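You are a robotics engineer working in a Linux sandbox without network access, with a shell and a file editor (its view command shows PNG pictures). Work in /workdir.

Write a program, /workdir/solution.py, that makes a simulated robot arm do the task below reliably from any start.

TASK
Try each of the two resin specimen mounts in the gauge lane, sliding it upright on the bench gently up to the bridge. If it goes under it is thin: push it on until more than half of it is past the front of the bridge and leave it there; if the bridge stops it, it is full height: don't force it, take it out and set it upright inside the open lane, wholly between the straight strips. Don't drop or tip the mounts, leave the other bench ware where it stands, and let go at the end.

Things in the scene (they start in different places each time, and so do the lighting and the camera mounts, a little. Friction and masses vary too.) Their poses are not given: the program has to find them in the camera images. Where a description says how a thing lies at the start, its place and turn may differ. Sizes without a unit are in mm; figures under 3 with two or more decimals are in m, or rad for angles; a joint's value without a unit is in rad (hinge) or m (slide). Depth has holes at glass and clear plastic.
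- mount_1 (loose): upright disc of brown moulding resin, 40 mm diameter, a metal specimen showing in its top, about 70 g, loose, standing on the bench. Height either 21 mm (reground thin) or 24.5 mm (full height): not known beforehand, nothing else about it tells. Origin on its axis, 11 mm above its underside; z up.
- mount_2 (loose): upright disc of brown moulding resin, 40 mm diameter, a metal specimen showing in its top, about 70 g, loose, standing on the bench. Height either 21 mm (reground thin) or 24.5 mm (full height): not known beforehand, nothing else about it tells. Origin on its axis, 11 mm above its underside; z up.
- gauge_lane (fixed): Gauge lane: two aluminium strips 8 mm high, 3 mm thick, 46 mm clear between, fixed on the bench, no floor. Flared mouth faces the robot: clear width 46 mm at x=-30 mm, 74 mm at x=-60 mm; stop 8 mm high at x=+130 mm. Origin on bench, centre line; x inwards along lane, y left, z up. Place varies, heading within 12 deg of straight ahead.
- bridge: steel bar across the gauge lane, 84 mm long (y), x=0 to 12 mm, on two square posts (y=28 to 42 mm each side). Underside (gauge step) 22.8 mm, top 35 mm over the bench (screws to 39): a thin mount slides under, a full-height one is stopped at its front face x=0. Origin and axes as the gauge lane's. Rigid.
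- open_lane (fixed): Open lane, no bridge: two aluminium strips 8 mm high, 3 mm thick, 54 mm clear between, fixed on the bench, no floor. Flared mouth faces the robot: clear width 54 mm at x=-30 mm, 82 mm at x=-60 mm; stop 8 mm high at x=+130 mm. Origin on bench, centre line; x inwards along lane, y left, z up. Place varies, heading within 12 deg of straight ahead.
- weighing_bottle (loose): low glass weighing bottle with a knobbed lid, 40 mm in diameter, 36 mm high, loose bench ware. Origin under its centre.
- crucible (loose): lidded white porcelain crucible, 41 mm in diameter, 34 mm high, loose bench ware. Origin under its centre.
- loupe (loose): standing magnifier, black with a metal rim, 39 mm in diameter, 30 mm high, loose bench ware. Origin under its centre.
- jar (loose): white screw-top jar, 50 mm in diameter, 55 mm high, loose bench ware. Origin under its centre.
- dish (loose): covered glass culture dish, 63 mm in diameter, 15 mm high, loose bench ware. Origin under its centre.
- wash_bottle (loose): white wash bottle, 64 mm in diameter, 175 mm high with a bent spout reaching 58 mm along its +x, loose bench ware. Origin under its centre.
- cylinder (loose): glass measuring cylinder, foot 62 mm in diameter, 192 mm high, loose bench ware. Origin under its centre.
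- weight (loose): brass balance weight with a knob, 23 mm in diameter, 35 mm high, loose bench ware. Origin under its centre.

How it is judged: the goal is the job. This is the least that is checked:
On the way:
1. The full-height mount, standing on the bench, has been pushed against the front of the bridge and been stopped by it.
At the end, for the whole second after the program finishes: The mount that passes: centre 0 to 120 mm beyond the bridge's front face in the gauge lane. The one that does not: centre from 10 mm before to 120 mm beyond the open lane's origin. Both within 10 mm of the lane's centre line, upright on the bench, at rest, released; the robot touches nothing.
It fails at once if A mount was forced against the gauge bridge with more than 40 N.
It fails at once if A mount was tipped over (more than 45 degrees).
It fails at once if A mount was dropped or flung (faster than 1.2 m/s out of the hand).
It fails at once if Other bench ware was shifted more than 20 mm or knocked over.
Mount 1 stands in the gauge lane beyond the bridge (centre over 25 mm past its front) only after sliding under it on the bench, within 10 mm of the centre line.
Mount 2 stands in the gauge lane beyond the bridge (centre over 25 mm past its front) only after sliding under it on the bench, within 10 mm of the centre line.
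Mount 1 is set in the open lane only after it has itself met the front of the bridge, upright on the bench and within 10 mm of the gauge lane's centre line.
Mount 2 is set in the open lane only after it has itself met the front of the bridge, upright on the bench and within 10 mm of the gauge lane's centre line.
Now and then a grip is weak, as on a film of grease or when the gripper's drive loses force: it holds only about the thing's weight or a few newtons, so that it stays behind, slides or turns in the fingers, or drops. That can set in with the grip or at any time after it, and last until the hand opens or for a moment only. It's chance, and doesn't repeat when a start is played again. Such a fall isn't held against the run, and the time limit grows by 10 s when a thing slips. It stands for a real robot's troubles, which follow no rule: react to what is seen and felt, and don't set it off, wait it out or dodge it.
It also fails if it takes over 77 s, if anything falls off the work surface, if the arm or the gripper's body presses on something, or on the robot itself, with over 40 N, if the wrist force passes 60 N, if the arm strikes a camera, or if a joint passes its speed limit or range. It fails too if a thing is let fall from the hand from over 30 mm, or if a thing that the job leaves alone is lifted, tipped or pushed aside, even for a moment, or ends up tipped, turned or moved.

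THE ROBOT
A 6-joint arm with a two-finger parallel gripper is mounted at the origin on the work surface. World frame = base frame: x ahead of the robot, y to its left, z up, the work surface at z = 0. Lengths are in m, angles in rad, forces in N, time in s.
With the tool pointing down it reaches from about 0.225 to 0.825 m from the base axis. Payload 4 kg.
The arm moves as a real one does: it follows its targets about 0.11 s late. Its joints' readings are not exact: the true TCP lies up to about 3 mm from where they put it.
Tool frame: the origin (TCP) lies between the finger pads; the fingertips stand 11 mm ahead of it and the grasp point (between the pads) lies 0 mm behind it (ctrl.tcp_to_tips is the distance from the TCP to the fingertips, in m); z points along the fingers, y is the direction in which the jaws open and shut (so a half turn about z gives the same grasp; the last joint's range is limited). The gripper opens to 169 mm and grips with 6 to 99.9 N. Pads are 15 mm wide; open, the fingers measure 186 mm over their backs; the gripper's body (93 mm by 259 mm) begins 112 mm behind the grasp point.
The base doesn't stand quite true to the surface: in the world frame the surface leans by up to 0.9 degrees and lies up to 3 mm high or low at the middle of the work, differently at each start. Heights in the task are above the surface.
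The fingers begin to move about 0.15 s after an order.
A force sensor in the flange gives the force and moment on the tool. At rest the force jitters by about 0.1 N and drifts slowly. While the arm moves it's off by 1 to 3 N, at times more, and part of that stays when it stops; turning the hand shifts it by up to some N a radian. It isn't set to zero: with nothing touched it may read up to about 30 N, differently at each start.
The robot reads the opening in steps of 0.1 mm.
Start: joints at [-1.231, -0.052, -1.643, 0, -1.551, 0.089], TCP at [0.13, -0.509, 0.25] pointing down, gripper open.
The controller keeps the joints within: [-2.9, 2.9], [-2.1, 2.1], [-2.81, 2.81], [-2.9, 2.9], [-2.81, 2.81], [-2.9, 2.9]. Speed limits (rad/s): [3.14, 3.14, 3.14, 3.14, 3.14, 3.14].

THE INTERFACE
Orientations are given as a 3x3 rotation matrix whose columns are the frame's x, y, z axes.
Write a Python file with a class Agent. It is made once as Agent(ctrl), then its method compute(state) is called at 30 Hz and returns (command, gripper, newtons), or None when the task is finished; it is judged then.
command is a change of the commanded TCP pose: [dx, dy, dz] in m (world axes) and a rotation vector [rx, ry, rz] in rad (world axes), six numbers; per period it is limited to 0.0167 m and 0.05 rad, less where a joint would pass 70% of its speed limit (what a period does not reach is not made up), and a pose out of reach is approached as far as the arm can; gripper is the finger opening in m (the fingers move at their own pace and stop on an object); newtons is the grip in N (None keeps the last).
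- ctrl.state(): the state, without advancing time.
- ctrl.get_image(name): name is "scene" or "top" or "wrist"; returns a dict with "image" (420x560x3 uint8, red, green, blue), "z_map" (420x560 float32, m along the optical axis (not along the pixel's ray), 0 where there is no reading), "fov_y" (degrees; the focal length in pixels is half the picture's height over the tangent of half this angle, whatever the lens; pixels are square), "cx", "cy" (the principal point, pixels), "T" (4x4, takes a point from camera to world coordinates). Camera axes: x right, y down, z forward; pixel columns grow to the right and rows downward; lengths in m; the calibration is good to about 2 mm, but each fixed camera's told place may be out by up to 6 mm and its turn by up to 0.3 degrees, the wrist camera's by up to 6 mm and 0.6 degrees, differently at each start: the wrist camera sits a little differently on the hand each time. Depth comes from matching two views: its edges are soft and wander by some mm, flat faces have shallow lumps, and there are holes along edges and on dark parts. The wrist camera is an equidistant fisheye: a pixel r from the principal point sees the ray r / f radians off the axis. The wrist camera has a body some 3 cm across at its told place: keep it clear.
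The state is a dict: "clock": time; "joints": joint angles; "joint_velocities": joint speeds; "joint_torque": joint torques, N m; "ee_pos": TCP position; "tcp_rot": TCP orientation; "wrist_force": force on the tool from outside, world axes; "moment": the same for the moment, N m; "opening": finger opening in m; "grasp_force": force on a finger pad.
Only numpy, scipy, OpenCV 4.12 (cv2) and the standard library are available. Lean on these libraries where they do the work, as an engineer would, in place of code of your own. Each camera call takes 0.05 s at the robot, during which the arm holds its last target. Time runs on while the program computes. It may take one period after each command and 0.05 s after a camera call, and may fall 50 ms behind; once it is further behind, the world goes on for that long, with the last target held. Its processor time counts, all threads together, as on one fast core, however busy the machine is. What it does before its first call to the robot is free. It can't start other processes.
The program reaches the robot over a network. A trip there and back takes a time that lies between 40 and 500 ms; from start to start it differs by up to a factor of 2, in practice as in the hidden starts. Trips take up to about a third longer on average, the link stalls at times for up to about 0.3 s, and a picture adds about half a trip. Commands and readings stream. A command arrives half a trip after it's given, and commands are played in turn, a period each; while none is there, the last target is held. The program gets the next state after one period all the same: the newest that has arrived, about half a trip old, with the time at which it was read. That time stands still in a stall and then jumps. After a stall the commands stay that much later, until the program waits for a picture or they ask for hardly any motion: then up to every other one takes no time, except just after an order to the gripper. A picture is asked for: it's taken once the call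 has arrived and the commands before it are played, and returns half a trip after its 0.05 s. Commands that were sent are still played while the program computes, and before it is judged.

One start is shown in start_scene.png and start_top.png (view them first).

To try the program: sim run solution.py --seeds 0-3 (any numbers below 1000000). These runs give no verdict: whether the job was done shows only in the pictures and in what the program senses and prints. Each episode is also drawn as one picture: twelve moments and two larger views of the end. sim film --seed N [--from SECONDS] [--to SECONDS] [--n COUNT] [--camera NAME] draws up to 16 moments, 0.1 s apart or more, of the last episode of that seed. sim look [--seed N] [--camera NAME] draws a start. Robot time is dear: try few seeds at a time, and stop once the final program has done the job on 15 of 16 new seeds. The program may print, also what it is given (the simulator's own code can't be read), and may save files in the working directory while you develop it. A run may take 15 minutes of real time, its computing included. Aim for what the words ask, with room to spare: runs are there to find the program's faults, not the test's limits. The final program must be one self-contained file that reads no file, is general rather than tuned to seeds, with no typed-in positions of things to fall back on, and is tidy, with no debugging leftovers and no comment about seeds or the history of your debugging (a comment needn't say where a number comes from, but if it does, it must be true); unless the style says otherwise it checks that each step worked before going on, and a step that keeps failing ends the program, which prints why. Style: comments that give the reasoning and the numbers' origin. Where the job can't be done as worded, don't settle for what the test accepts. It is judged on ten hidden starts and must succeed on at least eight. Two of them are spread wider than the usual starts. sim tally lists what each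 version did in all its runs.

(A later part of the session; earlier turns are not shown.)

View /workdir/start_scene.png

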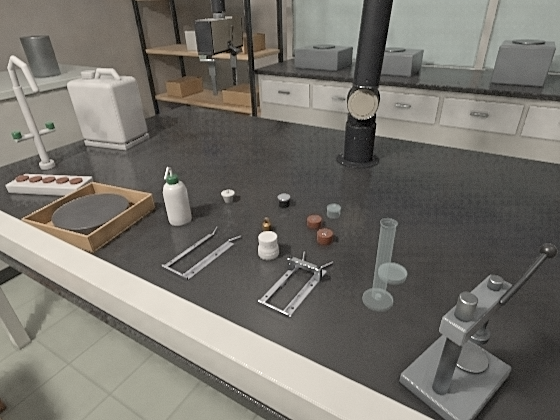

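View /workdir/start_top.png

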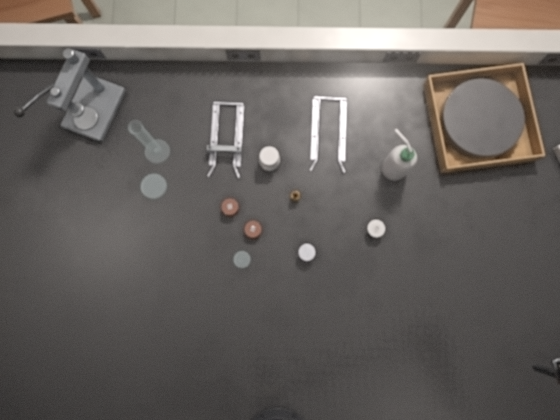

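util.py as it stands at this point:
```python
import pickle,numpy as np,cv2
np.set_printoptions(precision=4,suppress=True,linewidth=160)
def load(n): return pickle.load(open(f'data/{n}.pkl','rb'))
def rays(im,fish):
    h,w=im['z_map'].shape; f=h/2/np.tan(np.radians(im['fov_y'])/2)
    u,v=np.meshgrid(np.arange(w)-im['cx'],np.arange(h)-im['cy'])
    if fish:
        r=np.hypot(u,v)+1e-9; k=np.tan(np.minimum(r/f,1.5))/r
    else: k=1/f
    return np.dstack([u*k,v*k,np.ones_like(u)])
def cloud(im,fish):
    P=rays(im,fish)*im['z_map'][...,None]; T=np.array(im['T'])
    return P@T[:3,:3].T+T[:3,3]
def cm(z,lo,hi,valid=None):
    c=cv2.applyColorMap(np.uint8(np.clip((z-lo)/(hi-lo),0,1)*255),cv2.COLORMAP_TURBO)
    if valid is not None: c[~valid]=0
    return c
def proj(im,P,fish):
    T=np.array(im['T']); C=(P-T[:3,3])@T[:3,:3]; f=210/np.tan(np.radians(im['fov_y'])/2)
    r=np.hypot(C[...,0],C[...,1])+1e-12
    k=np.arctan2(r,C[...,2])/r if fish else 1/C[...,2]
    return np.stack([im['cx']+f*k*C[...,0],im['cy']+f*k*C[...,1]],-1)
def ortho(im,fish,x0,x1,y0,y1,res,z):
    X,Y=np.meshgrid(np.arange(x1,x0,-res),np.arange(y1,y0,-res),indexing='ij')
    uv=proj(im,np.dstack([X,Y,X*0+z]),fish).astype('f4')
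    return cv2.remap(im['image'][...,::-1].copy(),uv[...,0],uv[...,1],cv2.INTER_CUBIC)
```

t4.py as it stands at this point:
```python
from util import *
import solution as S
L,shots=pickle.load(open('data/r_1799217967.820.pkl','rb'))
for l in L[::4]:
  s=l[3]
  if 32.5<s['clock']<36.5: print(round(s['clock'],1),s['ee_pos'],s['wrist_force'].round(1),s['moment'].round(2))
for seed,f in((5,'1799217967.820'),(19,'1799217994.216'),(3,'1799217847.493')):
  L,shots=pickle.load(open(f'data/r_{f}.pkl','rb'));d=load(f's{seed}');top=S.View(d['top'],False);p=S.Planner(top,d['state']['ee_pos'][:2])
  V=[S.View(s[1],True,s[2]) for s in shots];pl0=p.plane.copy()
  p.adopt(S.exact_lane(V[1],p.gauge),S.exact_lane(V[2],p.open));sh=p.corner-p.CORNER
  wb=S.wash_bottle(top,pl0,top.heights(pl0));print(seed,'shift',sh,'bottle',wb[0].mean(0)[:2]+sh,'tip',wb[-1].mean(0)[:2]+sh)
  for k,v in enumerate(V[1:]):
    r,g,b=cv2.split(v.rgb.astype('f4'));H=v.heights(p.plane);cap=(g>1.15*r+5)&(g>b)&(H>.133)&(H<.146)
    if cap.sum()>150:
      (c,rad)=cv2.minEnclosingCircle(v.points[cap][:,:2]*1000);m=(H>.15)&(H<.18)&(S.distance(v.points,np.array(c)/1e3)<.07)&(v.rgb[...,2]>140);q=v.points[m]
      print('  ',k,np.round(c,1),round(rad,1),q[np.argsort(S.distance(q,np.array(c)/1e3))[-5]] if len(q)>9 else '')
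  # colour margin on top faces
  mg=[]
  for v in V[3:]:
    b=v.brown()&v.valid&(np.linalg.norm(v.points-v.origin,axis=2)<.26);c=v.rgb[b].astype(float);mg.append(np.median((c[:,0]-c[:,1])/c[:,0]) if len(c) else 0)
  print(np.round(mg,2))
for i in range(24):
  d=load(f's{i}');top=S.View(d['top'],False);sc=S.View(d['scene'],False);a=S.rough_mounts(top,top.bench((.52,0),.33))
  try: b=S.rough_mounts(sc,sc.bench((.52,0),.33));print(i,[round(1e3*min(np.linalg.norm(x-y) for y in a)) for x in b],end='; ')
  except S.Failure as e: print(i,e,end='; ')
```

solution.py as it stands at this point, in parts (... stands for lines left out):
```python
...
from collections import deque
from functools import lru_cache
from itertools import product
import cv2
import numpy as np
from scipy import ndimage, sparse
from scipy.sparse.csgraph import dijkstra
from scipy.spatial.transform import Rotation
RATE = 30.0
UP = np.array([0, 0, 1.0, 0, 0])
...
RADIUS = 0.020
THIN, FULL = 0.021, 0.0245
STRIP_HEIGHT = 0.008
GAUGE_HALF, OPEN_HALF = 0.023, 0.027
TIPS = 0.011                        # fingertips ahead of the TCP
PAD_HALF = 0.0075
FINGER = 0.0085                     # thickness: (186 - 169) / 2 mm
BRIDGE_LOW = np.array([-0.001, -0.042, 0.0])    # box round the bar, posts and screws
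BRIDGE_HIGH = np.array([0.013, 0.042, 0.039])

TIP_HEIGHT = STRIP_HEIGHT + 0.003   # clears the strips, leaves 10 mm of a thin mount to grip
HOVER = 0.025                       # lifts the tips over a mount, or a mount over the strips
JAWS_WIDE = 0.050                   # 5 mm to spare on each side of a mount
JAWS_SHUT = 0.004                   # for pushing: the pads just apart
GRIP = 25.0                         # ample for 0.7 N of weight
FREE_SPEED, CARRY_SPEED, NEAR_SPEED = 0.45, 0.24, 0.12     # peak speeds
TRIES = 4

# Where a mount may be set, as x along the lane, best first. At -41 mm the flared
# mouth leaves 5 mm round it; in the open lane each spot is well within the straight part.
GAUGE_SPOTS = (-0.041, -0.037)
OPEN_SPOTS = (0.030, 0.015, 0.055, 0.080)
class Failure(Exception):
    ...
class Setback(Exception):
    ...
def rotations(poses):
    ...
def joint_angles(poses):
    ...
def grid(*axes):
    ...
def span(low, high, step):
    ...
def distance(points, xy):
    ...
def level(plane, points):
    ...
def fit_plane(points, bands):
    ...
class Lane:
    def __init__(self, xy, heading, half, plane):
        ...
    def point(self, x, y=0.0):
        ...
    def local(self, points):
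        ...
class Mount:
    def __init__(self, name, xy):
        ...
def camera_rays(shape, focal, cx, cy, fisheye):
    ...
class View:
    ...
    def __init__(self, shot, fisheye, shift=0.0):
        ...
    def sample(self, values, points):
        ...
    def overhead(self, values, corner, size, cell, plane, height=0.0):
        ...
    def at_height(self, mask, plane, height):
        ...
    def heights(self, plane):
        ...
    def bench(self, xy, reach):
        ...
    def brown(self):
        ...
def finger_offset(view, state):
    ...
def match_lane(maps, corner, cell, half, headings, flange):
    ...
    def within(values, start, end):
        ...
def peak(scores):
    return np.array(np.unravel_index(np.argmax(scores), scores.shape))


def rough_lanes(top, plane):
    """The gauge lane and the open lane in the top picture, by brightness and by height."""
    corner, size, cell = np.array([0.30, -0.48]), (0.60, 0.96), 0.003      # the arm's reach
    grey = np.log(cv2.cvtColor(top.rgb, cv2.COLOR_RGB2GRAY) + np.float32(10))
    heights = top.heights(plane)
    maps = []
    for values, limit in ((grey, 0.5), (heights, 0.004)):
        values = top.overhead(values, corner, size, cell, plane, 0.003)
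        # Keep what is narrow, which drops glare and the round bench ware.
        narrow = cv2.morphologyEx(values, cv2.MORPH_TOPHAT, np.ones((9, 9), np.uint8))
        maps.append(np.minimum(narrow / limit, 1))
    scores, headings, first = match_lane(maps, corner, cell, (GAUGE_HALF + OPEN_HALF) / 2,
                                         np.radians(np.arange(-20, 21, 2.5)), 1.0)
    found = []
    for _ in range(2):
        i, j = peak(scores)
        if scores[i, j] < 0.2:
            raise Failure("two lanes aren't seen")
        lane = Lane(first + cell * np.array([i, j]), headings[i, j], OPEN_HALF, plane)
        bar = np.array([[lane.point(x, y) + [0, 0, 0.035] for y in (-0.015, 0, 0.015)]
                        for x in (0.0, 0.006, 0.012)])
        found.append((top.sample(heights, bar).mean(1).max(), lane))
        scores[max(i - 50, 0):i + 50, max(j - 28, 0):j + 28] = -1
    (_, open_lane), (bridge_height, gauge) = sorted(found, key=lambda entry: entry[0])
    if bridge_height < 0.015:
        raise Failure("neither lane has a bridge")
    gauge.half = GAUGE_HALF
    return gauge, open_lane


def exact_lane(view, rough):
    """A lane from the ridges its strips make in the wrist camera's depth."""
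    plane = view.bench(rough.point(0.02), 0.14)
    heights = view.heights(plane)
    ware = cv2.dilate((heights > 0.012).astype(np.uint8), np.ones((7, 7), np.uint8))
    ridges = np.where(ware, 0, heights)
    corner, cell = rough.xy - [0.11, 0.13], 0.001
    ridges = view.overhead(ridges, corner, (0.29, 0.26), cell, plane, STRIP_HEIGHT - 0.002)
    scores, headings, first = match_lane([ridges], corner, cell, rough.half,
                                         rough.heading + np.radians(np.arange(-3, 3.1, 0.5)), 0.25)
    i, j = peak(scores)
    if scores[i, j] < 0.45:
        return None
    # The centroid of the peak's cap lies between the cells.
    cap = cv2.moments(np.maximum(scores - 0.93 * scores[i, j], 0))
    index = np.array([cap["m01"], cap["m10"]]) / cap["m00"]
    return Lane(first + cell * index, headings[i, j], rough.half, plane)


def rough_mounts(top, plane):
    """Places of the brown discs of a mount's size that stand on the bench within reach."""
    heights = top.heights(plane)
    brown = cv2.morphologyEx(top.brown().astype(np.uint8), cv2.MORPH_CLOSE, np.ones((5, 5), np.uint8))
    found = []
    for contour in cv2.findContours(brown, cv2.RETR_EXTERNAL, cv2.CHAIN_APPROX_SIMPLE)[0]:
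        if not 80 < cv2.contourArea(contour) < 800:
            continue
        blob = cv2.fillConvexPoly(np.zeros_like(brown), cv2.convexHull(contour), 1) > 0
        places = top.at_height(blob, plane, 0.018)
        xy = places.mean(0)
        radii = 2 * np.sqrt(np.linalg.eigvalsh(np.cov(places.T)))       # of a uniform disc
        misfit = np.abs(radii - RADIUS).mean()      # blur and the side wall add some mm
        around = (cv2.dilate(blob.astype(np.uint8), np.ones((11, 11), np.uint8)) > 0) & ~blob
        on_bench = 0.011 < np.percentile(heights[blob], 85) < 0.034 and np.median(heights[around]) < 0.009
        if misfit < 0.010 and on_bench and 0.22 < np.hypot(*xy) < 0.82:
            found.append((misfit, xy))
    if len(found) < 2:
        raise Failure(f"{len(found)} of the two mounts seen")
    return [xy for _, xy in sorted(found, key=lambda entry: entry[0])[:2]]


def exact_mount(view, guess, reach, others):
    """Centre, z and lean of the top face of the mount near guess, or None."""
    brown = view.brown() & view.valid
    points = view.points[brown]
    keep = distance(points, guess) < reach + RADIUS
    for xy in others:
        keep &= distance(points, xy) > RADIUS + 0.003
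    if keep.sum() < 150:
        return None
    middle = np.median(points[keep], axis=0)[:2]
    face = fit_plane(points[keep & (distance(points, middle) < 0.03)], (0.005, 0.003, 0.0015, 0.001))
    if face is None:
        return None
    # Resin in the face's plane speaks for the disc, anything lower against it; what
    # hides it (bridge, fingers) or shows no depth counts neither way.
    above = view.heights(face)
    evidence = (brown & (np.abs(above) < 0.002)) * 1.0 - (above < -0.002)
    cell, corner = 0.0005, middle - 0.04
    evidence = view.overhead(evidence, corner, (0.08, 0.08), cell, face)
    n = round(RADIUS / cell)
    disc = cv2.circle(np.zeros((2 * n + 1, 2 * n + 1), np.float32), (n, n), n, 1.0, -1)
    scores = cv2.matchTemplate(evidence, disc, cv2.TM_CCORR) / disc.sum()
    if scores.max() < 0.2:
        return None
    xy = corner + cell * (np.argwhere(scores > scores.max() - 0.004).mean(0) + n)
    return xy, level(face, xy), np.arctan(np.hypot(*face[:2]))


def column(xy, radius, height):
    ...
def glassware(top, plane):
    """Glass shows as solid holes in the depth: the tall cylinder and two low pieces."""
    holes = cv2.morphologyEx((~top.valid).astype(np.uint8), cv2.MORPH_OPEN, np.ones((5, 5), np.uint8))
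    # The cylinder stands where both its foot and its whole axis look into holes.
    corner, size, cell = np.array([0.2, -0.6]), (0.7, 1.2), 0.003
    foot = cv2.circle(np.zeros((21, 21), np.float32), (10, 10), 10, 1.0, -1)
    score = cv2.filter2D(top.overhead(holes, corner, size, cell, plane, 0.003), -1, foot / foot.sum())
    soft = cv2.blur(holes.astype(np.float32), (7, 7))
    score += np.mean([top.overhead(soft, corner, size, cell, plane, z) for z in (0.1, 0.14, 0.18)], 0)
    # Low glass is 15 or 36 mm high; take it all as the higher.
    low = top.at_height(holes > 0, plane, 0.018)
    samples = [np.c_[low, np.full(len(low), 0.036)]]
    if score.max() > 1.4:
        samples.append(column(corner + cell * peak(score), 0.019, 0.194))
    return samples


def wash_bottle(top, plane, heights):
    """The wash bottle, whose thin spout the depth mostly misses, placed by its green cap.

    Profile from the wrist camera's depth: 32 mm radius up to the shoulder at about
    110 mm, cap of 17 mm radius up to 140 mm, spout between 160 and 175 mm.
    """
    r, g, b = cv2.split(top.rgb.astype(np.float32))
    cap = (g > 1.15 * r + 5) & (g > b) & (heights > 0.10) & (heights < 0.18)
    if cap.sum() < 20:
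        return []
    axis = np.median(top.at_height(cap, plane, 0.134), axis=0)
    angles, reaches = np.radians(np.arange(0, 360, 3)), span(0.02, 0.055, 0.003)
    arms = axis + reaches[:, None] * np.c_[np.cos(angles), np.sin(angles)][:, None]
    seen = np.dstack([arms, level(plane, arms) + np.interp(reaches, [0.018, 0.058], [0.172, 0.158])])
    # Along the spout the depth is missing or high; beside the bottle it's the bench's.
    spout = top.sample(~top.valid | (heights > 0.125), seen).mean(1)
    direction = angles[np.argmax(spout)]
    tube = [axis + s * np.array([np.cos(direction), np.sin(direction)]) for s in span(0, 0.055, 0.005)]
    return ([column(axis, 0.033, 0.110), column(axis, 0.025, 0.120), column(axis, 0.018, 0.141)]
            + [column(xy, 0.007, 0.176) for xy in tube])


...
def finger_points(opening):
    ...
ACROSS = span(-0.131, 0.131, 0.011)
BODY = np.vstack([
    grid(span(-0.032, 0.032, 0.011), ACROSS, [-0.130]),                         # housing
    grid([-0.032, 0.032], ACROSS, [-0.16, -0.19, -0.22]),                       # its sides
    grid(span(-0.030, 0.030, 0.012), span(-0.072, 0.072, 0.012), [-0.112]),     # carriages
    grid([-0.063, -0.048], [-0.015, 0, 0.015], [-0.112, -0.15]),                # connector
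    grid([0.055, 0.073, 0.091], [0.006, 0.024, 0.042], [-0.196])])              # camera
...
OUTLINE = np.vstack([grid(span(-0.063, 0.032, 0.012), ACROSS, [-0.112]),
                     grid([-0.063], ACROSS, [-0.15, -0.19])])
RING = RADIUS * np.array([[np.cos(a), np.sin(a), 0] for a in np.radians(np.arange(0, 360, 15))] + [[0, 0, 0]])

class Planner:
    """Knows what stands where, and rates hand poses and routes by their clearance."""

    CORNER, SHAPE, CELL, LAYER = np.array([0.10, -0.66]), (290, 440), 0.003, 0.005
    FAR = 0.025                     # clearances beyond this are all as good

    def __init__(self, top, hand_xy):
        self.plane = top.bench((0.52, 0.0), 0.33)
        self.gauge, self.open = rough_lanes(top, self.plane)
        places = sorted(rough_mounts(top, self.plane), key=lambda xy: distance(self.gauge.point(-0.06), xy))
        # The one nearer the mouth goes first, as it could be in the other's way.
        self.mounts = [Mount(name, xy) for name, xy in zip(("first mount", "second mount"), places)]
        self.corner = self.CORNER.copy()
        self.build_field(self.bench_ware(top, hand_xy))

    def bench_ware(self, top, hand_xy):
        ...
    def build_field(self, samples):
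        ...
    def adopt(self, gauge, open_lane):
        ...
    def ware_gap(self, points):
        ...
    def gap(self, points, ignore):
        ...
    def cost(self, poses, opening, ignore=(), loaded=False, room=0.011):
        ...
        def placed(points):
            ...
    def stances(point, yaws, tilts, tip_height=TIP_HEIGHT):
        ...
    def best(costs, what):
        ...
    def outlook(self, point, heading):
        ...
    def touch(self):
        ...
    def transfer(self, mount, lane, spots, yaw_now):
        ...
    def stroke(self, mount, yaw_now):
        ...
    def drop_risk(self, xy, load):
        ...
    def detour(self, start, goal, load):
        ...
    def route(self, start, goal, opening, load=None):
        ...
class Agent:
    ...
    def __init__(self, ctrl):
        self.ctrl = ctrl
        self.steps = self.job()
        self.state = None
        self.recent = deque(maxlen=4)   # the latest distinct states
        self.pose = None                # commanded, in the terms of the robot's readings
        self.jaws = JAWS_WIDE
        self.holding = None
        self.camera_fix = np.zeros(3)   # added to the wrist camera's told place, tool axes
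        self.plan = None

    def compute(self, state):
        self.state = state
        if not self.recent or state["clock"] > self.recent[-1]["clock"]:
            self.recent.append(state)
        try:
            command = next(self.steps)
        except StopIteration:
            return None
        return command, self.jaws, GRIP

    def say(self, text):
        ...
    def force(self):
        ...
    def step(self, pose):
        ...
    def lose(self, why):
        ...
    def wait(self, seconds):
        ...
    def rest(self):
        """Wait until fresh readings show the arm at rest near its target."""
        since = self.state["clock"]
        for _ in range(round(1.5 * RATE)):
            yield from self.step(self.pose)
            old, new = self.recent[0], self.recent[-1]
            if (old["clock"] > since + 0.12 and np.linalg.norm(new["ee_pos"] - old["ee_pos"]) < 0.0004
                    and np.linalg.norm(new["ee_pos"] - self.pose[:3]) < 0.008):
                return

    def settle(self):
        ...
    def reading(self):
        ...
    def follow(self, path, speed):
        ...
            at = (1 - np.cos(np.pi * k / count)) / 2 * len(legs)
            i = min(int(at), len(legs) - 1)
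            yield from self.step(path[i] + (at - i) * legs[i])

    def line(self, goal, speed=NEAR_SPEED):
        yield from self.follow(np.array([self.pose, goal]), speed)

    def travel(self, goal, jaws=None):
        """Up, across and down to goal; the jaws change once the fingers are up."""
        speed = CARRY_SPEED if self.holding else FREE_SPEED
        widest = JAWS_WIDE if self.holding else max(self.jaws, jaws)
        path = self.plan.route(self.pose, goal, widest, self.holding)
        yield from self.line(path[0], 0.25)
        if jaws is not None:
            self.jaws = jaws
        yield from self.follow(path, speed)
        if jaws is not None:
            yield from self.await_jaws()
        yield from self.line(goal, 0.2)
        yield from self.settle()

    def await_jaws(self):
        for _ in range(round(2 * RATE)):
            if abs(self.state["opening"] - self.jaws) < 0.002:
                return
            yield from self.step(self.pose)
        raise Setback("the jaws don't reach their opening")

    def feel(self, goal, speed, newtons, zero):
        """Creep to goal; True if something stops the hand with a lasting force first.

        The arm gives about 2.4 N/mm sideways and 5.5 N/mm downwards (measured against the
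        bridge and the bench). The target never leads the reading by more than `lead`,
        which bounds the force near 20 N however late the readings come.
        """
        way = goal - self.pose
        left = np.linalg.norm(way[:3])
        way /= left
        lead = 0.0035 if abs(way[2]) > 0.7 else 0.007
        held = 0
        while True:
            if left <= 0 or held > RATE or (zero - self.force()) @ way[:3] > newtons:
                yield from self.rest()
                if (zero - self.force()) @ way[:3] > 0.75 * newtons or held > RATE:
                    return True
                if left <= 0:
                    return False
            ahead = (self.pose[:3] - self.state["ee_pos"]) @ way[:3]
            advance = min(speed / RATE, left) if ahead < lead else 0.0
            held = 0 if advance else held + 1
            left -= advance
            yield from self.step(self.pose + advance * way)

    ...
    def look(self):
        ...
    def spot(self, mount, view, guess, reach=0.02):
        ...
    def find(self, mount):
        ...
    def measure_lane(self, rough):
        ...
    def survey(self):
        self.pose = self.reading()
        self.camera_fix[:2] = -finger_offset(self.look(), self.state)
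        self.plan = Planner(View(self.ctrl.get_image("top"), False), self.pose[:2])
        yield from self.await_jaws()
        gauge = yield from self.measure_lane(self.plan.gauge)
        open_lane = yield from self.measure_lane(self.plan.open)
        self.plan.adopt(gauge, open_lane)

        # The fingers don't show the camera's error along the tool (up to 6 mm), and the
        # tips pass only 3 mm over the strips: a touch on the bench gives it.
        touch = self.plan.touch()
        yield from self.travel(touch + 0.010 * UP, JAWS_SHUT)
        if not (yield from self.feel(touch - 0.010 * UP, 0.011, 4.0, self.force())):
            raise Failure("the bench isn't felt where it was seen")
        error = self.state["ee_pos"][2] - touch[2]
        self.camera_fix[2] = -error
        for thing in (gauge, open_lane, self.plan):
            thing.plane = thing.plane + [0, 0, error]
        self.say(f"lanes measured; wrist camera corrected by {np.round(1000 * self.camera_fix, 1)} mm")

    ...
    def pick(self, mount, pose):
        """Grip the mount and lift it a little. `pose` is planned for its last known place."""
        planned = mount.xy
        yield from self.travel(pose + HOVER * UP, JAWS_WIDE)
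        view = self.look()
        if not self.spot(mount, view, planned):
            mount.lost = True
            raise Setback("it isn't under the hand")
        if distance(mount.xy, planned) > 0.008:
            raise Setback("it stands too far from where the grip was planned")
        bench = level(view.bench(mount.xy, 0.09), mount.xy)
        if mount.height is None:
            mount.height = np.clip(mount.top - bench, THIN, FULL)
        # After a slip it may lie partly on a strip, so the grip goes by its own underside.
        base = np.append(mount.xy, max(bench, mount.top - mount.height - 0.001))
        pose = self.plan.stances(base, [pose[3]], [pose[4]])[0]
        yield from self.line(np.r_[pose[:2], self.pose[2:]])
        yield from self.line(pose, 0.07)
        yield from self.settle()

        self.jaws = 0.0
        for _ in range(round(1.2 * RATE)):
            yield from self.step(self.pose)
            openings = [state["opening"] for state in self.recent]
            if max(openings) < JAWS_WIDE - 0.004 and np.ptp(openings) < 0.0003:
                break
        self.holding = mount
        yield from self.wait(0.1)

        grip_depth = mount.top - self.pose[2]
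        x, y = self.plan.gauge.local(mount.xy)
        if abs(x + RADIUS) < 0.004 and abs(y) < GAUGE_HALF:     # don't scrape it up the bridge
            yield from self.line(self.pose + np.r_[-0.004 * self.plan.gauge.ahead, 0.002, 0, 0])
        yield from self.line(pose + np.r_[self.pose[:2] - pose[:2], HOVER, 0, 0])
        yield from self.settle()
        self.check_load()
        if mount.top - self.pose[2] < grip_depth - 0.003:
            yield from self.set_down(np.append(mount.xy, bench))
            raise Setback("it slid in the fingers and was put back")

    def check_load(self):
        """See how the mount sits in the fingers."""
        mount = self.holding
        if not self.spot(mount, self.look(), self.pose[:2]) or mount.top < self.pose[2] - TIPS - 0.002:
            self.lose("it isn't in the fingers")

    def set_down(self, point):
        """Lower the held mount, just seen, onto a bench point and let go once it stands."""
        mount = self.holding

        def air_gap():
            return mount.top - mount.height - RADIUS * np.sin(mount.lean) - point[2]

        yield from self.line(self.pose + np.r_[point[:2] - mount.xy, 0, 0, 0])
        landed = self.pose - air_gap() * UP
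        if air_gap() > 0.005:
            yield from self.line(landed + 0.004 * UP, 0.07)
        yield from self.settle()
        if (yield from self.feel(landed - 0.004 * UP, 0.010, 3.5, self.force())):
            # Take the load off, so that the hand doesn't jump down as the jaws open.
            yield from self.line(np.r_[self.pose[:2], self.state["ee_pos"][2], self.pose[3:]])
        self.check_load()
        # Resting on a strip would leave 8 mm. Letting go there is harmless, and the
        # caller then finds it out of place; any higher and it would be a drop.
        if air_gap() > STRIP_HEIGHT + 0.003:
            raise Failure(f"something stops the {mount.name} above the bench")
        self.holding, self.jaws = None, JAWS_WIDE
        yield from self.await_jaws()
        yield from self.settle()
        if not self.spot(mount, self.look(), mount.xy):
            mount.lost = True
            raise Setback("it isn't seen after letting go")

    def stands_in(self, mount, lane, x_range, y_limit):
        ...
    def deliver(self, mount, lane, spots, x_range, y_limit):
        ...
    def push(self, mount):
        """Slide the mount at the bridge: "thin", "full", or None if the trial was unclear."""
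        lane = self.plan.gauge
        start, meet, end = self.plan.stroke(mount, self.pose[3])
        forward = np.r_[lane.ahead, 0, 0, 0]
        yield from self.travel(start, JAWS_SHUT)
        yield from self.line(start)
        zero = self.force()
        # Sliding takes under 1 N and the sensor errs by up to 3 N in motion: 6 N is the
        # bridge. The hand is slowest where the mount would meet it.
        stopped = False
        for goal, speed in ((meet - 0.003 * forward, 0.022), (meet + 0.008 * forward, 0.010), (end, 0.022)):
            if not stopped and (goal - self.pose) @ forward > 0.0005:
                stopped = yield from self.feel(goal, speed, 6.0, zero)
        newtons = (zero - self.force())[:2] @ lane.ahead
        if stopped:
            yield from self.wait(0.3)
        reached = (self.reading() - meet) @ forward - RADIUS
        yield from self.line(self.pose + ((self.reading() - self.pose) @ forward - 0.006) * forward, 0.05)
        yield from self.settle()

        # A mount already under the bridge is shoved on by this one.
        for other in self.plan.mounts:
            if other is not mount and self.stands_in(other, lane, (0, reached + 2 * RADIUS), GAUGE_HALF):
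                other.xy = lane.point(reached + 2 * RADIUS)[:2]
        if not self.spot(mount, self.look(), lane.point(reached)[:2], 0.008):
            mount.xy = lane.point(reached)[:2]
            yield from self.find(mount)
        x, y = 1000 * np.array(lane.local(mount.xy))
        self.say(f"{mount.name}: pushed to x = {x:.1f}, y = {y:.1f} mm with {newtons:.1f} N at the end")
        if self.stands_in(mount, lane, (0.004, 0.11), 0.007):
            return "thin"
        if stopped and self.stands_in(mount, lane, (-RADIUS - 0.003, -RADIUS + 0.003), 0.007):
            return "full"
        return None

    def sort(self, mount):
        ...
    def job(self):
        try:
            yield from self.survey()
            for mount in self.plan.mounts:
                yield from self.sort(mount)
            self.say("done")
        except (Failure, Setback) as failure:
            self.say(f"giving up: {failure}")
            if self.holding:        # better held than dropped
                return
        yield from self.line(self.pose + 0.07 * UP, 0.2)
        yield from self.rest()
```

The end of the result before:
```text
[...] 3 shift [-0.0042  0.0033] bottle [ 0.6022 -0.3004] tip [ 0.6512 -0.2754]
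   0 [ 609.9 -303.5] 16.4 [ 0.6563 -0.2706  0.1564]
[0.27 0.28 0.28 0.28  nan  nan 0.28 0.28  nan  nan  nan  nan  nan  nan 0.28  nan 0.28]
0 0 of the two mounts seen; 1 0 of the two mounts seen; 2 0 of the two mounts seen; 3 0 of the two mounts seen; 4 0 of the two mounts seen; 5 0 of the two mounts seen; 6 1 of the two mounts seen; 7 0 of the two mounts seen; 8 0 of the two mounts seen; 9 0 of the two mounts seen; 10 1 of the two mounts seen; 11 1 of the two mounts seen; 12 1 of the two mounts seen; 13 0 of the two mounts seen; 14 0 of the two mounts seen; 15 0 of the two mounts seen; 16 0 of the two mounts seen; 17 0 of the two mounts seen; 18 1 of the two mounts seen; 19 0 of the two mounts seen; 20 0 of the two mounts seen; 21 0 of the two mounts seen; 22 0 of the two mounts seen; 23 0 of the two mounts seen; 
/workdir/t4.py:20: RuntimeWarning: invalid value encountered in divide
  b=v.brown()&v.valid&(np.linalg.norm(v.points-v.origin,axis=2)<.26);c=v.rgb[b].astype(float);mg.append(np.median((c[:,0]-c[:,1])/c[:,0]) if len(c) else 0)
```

```bash
cd /workdir; python3 - <<'E'
s=open('solution.py').read()
def rep(a,b):
    global s
    assert s.count(a)==1,(a,s.count(a)); s=s.replace(a,b)
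rep("""    return np.array(np.unravel_index(np.argmax(scores), scores.shape))
""","""    return np.array(np.unravel_index(np.argmax(scores), scores.shape))


def fine_peak(scores):
    \"\"\"The peak's place between the cells: the centroid of its cap.\"\"\"
    first = np.maximum(peak(scores) - 4, 0)
    near = scores[first[0]:first[0] + 9, first[1]:first[1] + 9]
    return first + ndimage.center_of_mass(np.maximum(near - 0.9 * near.max(), 0))
""")
rep("""    # The centroid of the peak's cap lies between the cells.
    cap = cv2.moments(np.maximum(scores - 0.93 * scores[i, j], 0))
    index = np.array([cap["m01"], cap["m10"]]) / cap["m00"]
    return Lane(first + cell * index,""","""    return Lane(first + cell * fine_peak(scores),""")
rep("first + cell * np.array([i, j])","first + cell * fine_peak(scores)")
rep("cell, plane, 0.003)\n        # Keep","cell, plane, STRIP_HEIGHT - 0.001)\n        # Keep")
open('solution.py','w').write(s)
E
cat > t5.py <<'E'
from util import *
import solution as S
for seed,f,truth in((5,'1799217967.820',(581.5,-288.5)),(19,'1799217994.216',(589.4,-324.8)),(3,'1799217847.493',(609.9,-303.5))):
  L,shots=pickle.load(open(f'data/r_{f}.pkl','rb'));d=load(f's{seed}');top=S.View(d['top'],False);p=S.Planner(top,d['state']['ee_pos'][:2])
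  V=[S.View(s[1],True,s[2]) for s in shots];pl0=p.plane.copy()
  g,o=S.exact_lane(V[1],p.gauge),S.exact_lane(V[2],p.open)
  print(seed,'lanes',1e3*(g.point(.03)-p.gauge.point(.03)),1e3*(o.point(.03)-p.open.point(.03)))
  for m in p.mounts:
    for v in V[3:]:
      r=S.exact_mount(v,m.xy,.02,[])
      if r and abs(r[1]-.022)<.012 and S.distance(v.origin,m.xy)<.1: print('  mount',1e3*(r[0]-m.xy));break
  H=top.heights(pl0);r,g,b=cv2.split(top.rgb.astype('f4'));cap=(g>1.15*r+5)&(g>b)&(H>.1)&(H<.18)
  q=top.at_height(cap,pl0,.13)*1e3;c,rad=cv2.minEnclosingCircle(q.astype('f4'))
  print('  bottle med',truth-np.median(q,0),'circ',truth-np.array(c),rad)
E
python3 t5.py
```

```text
5 lanes [-1.05    0.7594  1.2338] [-2.2057 -1.0824  1.1504]
  mount [0.793  0.3538]
  mount [-1.3864 -1.7043]
  bottle med [ 3.6583 -2.4613] circ [0.186  0.3424] 13.371688842773438
19 lanes [-5.1076 -6.6629  3.3353] [-6.0659 -5.9466  3.0747]
  mount [-5.2012 -8.1526]
  mount [-3.5807 -6.4323]
  bottle med [-5.8271 -9.0665] circ [-6.483  -7.4661] 11.015508651733398
3 lanes [-0.8914  3.3224 -4.8505] [-2.6593  4.2334 -4.1153]
  mount [-0.839   3.9942]
  mount [-0.4754  3.9898]
  bottle med [2.4871 1.2888] circ [1.1452 2.249 ] 12.755807876586914
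```

```bash
cd /workdir; python3 - <<'E'
s=open('solution.py').read()
def rep(a,b):
    global s
    assert s.count(a)==1,(a,s.count(a)); s=s.replace(a,b)
def between(a,b,new):
    global s
    i=s.index(a);j=s.index(b,i);s=s[:i]+new+s[j:]
between("    cap = (g > 1.15","    angles, reaches",'''    green = (g > 1.08 * r + 3) & (g > b + 8) & (heights > 0.10) & (heights < 0.18)
    labels, _ = ndimage.label(green)
    if not green.any():
        return []
    cap = top.at_height(labels == np.bincount(labels[green]).argmax(), plane, 0.130)
    # The spout hides part of the cap, so its outline gives a truer centre than its mean.
    axis = np.array(cv2.minEnclosingCircle(np.float32(1000 * cap))[0]) / 1000
''')
between("def rough_mounts","def exact_mount",'''def rough_mounts(view):
    """Places of the brown discs of a mount's size on the bench within reach, best first."""
    plane = view.bench(*WORK_AREA)
    heights = view.heights(plane)
    brown = cv2.morphologyEx(view.brown().astype(np.uint8), cv2.MORPH_CLOSE, np.ones((5, 5), np.uint8))
    found = []
    for contour in cv2.findContours(brown, cv2.RETR_EXTERNAL, cv2.CHAIN_APPROX_SIMPLE)[0]:
        if not 40 < cv2.contourArea(contour) < 1000:
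            continue
        blob = cv2.fillConvexPoly(np.zeros_like(brown), cv2.convexHull(contour), 1)
        around = cv2.dilate(blob, np.ones((11, 11), np.uint8)) > blob
        blob = blob > 0
        xy = view.at_height(blob, plane, 0.016).mean(0)
        # Compare its area with that of a mount's top and side wall from this direction.
        sight = np.append(xy, 0) - view.origin
        far = np.linalg.norm(sight)
        expected = (np.pi * RADIUS ** 2 * abs(sight[2]) + 2 * RADIUS * THIN * np.hypot(*sight[:2])) / far
        misfit = abs(np.log(blob.sum() * (far / view.focal) ** 2 / (1.2 * expected)))    # blur adds a fifth
        raised = 0.011 < np.percentile(heights[blob], 85) < 0.034
        if misfit < 0.7 and raised and np.median(heights[around]) < 0.009 and 0.22 < np.hypot(*xy) < 0.82:
            found.append((misfit, xy))
    return [xy for _, xy in sorted(found, key=lambda entry: entry[0])]


''')
rep("TRIES = 4\n","TRIES = 4\nWORK_AREA = (0.52, 0.0), 0.33       # the middle of the arm's reach ahead, and a radius round it\n")
between("    def __init__(self, top, hand_xy):","        self.corner = self.CORNER",'''    def __init__(self, top, places, hand_xy):
        self.plane = top.bench(*WORK_AREA)
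        self.gauge, self.open = rough_lanes(top, self.plane)
        # The mount nearer the mouth goes first, as it could be in the other's way.
        places = sorted(places, key=lambda xy: distance(self.gauge.point(-0.06), xy))
        self.mounts = [Mount(name, xy) for name, xy in zip(("first mount", "second mount"), places)]
''')
rep('''        self.plan = Planner(View(self.ctrl.get_image("top"), False), self.pose[:2])
''','''        top = View(self.ctrl.get_image("top"), False)
        places = rough_mounts(top)
        if len(places) < 2:     # tall ware can hide one from the top camera
            places += [xy for xy in rough_mounts(View(self.ctrl.get_image("scene"), False))
                       if all(distance(xy, known) > 2 * RADIUS for known in places)]
        if len(places) < 2:
            raise Failure(f"{len(places)} of the two mounts seen")
        self.plan = Planner(top, places[:2], self.pose[:2])
''')
rep("FREE_SPEED, CARRY_SPEED, NEAR_SPEED = 0.45, 0.24, 0.12     # peak speeds",
"""# Peak speeds. The joints' lags differ, which bends a path by about 3 mm at 0.12 m/s;
# beside a mount, with 5 mm to spare, the hand goes slower than that.
FREE_SPEED, CARRY_SPEED, NEAR_SPEED = 0.45, 0.24, 0.08""")
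rep("""        self.holding = None
        self.camera_fix""","""        self.calm_at = 0.0              # when the last stall of the link will have worked off
        self.repeats = 0
        self.holding = None
        self.hold_offset = None         # the held mount's top centre, tool axes
        self.camera_fix""")
rep("""            self.recent.append(state)
""","""            self.recent.append(state)
            if self.repeats >= 2:
                self.calm_at = state["clock"] + 0.3
            self.repeats = 0
        else:
            self.repeats += 1
""")
rep('''        """Wait until fresh readings show the arm at rest near its target."""
''','''        """Wait until fresh readings show the arm at rest near its target.

        Just after a stall the arm may stand still with commands yet to be played.
        """
''')
rep('''if (old["clock"] > since + 0.12 and np.linalg.norm(new["ee_pos"] - old["ee_pos"]) < 0.0004
''','''if (old["clock"] > max(since + 0.12, self.calm_at)
                    and np.linalg.norm(new["ee_pos"] - old["ee_pos"]) < 0.0004
''')
rep("        yield from self.line(path[0], 0.25)\n","        yield from self.vertical(path[0])\n")
rep("        yield from self.line(goal, 0.2)\n","        yield from self.vertical(goal)\n")
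rep("    def travel(self","""    def vertical(self, goal):
        \"\"\"Up or down; with the cosine profile the first or last 15 mm are slow either way.\"\"\"
        yield from self.line(goal, max(NEAR_SPEED, 0.5 * np.sqrt(abs(goal[2] - self.pose[2]))))

    def travel(self""")
rep("yield from self.line(self.pose + 0.07 * UP, 0.2)","yield from self.vertical(self.pose + 0.05 * UP)")
rep("def feel(self, goal, speed, newtons, zero):","def feel(self, goal, newtons, zero, careful=None):")
rep('''lasting force first.

''','''lasting force first.

        It goes at 10 mm/s, or, given a pose to be `careful` at, only within 7 mm of that.
''')
rep("""            advance = min(speed""","""            speed = 0.010 if careful is None or np.linalg.norm((self.pose - careful)[:3]) < 0.007 else 0.024
            advance = min(speed""")
rep("0.011, 4.0, self.force()","4.0, self.force()")
rep("0.010, 3.5, self.force()","3.5, self.force()")
rep("self.line(pose, 0.07)","self.line(pose)")
rep("self.line(landed + 0.004 * UP, 0.07)","self.line(landed + 0.004 * UP)")
between("        stopped = False\n","        newtons = (zero","        stopped = yield from self.feel(end, 6.0, zero, careful=meet + 0.003 * forward)\n")
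rep("(-RADIUS - 0.003, -RADIUS + 0.003)","(-RADIUS - 0.004, -RADIUS + 0.004)")
rep("""        self.holding = mount
        yield from self.wait(0.1)

        grip_depth = mount.top - self.pose[2]
""","""        self.holding = mount
        self.hold_offset = (np.append(mount.xy, mount.top) - self.pose[:3]) @ rotations(self.pose)
        yield from self.wait(0.1)

        grip_depth = mount.top - self.pose[2]
""")
between('''        """See how the mount sits''',"    def set_down",'''        """See how the mount sits in the fingers. If the picture fails, the jaws' word stands."""
        mount, tcp, axes = self.holding, self.state["ee_pos"], self.state["tcp_rot"]
        expected = tcp + axes @ self.hold_offset
        mount.xy, mount.top = expected[:2], expected[2]
        if self.spot(mount, self.look(), expected[:2]):
            self.hold_offset = (np.append(mount.xy, mount.top) - tcp) @ axes
            if mount.top < tcp[2] - TIPS - 0.004:
                self.lose("it lies below the fingers")

''')
open('solution.py','w').write(s)
s=open('t1.py').read()
s=s.replace("S.Planner(top,","S.Planner(top,S.rough_mounts(top)[:2],")
open('t1.py','w').write(s)
s=open('wrap.txt').read()
s=s.replace("        r=super().compute(st)\n","        if not s.L: s.ends=[s.ctrl.get_image('scene')]\n        r=super().compute(st)\n").replace("k=f'data/r_","s.ends.append(s.ctrl.get_image('scene'));s.shots.append(s.ends);k=f'data/r_")
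open('wrap.txt','w').write(s)
E
python3 - <<'E'
from util import *
import solution as S
for i in range(24):
  d=load(f's{i}');top=S.View(d['top'],False);sc=S.View(d['scene'],False);a=S.rough_mounts(top);b=S.rough_mounts(sc)
  pl=top.bench(*S.WORK_AREA);H=top.heights(pl);wb=S.wash_bottle(top,pl,H);r,g,bb=cv2.split(top.rgb.astype('f4'))
  print(i,len(a),[round(1e3*min(np.linalg.norm(x-y) for y in a)) for x in b],wb[0].mean(0)[:2],((g>1.08*r+3)&(g>bb+8)&(H>.1)&(H<.18)).sum(),len(S.glassware(top,pl)))
E
OMP_NUM_THREADS=1 python3 t1.py | grep -o -E '^[0-9]+ |re .*|NO.*'|paste - -
```

```text
0 2 [7, 5] [ 0.5695 -0.3052] 128 2
1 2 [12, 18] [ 0.5796 -0.338 ] 144 2
2 2 [10, 11] [ 0.6573 -0.3135] 125 2
3 2 [17, 11] [ 0.6093 -0.3063] 123 2
4 2 [9] [ 0.5606 -0.3025] 109 2
5 2 [7, 14] [ 0.5813 -0.2887] 128 2
6 2 [13, 14] [ 0.6064 -0.2999] 102 2
7 2 [11, 8] [ 0.6197 -0.2901] 118 2
8 2 [] [ 0.5561 -0.3207] 123 2
9 2 [7, 9] [ 0.6479 -0.3112] 106 2
10 2 [7, 11] [ 0.5918 -0.3667] 120 2
11 2 [17] [ 0.5851 -0.3226] 120 2
12 2 [7, 4] [ 0.6549 -0.2872] 127 2
13 2 [5, 14] [ 0.6573 -0.3079] 119 2
14 2 [5, 14] [ 0.613  -0.2825] 116 2
15 2 [6, 2] [ 0.6168 -0.2975] 76 2
16 2 [25, 21] [ 0.5658 -0.3551] 129 2
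17 2 [17, 24] [ 0.6331 -0.324 ] 132 2
18 2 [8, 11] [ 0.5552 -0.3563] 138 2
19 2 [2, 6] [ 0.5959 -0.3178] 114 2
20 2 [23, 23] [ 0.622  -0.3267] 103 2
21 2 [2, 8] [ 0.6418 -0.3117] 137 2
22 2 [10, 9] [ 0.6137 -0.3241] 124 2
23 2 [11, 8] [ 0.65   -0.2973] 111 2
0 	re [-0.08 -1.08  0.73] (-12,6|11 24 22) (5,6|60 60 60) h54 r62 
1 	re [ 0.   -1.12 -0.27] (10,0|11 60 60) (12,0|60 38 38) h44 r74 
2 	re [ 0.   -1.19  0.61] (-10,0|11 19 19) (-10,0|60 60 60) h54 r80 
3 	re [ 0.   -1.17 -0.15] (2,0|11 20 21) (37,0|60 38 38) h51 r56 
4 	re [ 0.   -1.13  0.63] (-10,0|11 60 60) (-7,0|32 60 60) h48 r75 
5 	re [-0.17 -0.38  0.24] (-14,34|4 14 2) (-10,34|60 47 47) h40 r85 
6 	re [ 0.   -1.18  0.33] (-2,0|11 49 51) (-2,0|50 37 20) h47 r36 
7 	re [ 0.   -1.17  0.06] (-5,0|11 60 60) (37,0|60 48 48) h85 r88 
8 	re [ 0.   -1.14  0.18] (5,0|11 60 60) (-62,0|60 28 24) h49 r34 
9 	re [ 0.   -1.17 -0.17] (7,0|11 60 60) (10,0|60 24 22) h41 r36 
10 	re [ 0.   -1.15  0.41] (-7,0|11 60 60) (7,0|48 60 55) h49 r37 
11 	re [ 0.   -1.12  0.32] (-10,0|11 60 60) (-37,0|40 22 20) h46 r82 
12 	re [-0.   -1.18  0.02] (-7,0|11 22 19) (-70,0|60 49 49) h110 r38 
13 	re [ 0.22 -0.41 -0.33] (-5,34|9 25 12) (-12,34|60 60 15) h50 r69 
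14 	re [ 0.   -1.18 -0.13] (7,0|11 60 60) (64,0|57 38 38) h87 r84 
15 	re [ 0.   -1.13  0.64] (-10,0|11 60 60) (-5,0|60 47 40) h88 r150 
16 	re [ 0.04 -1.03 -0.32] (-5,6|11 27 19) (7,6|60 60 60) h52 r83 
17 	re [-0.1  -0.95  0.46] (-2,12|10 24 21) (2,12|27 60 60) h51 r40 
18 	re [ 0.   -1.21  0.11] (-10,0|11 60 60) (47,0|60 36 36) h50 r70 
19 	re [ 0.22 -0.39 -0.33] (-10,34|9 20 9) (0,34|31 60 55) h59 r46 
20 	re [ 0.   -1.14 -0.23] (0,0|11 53 45) (10,0|60 60 60) h54 r42 
21 	re [-0.   -1.19  0.3 ] (-10,0|11 60 60) (-82,0|44 25 25) h48 r53 
22 	re [-0.   -1.16 -0.15] (2,0|11 31 31) (7,0|60 60 60) h51 r51 
23 	re [-0.   -1.14  0.47] (-10,0|11 60 60) (-22,0|60 44 38) h111 r98
```

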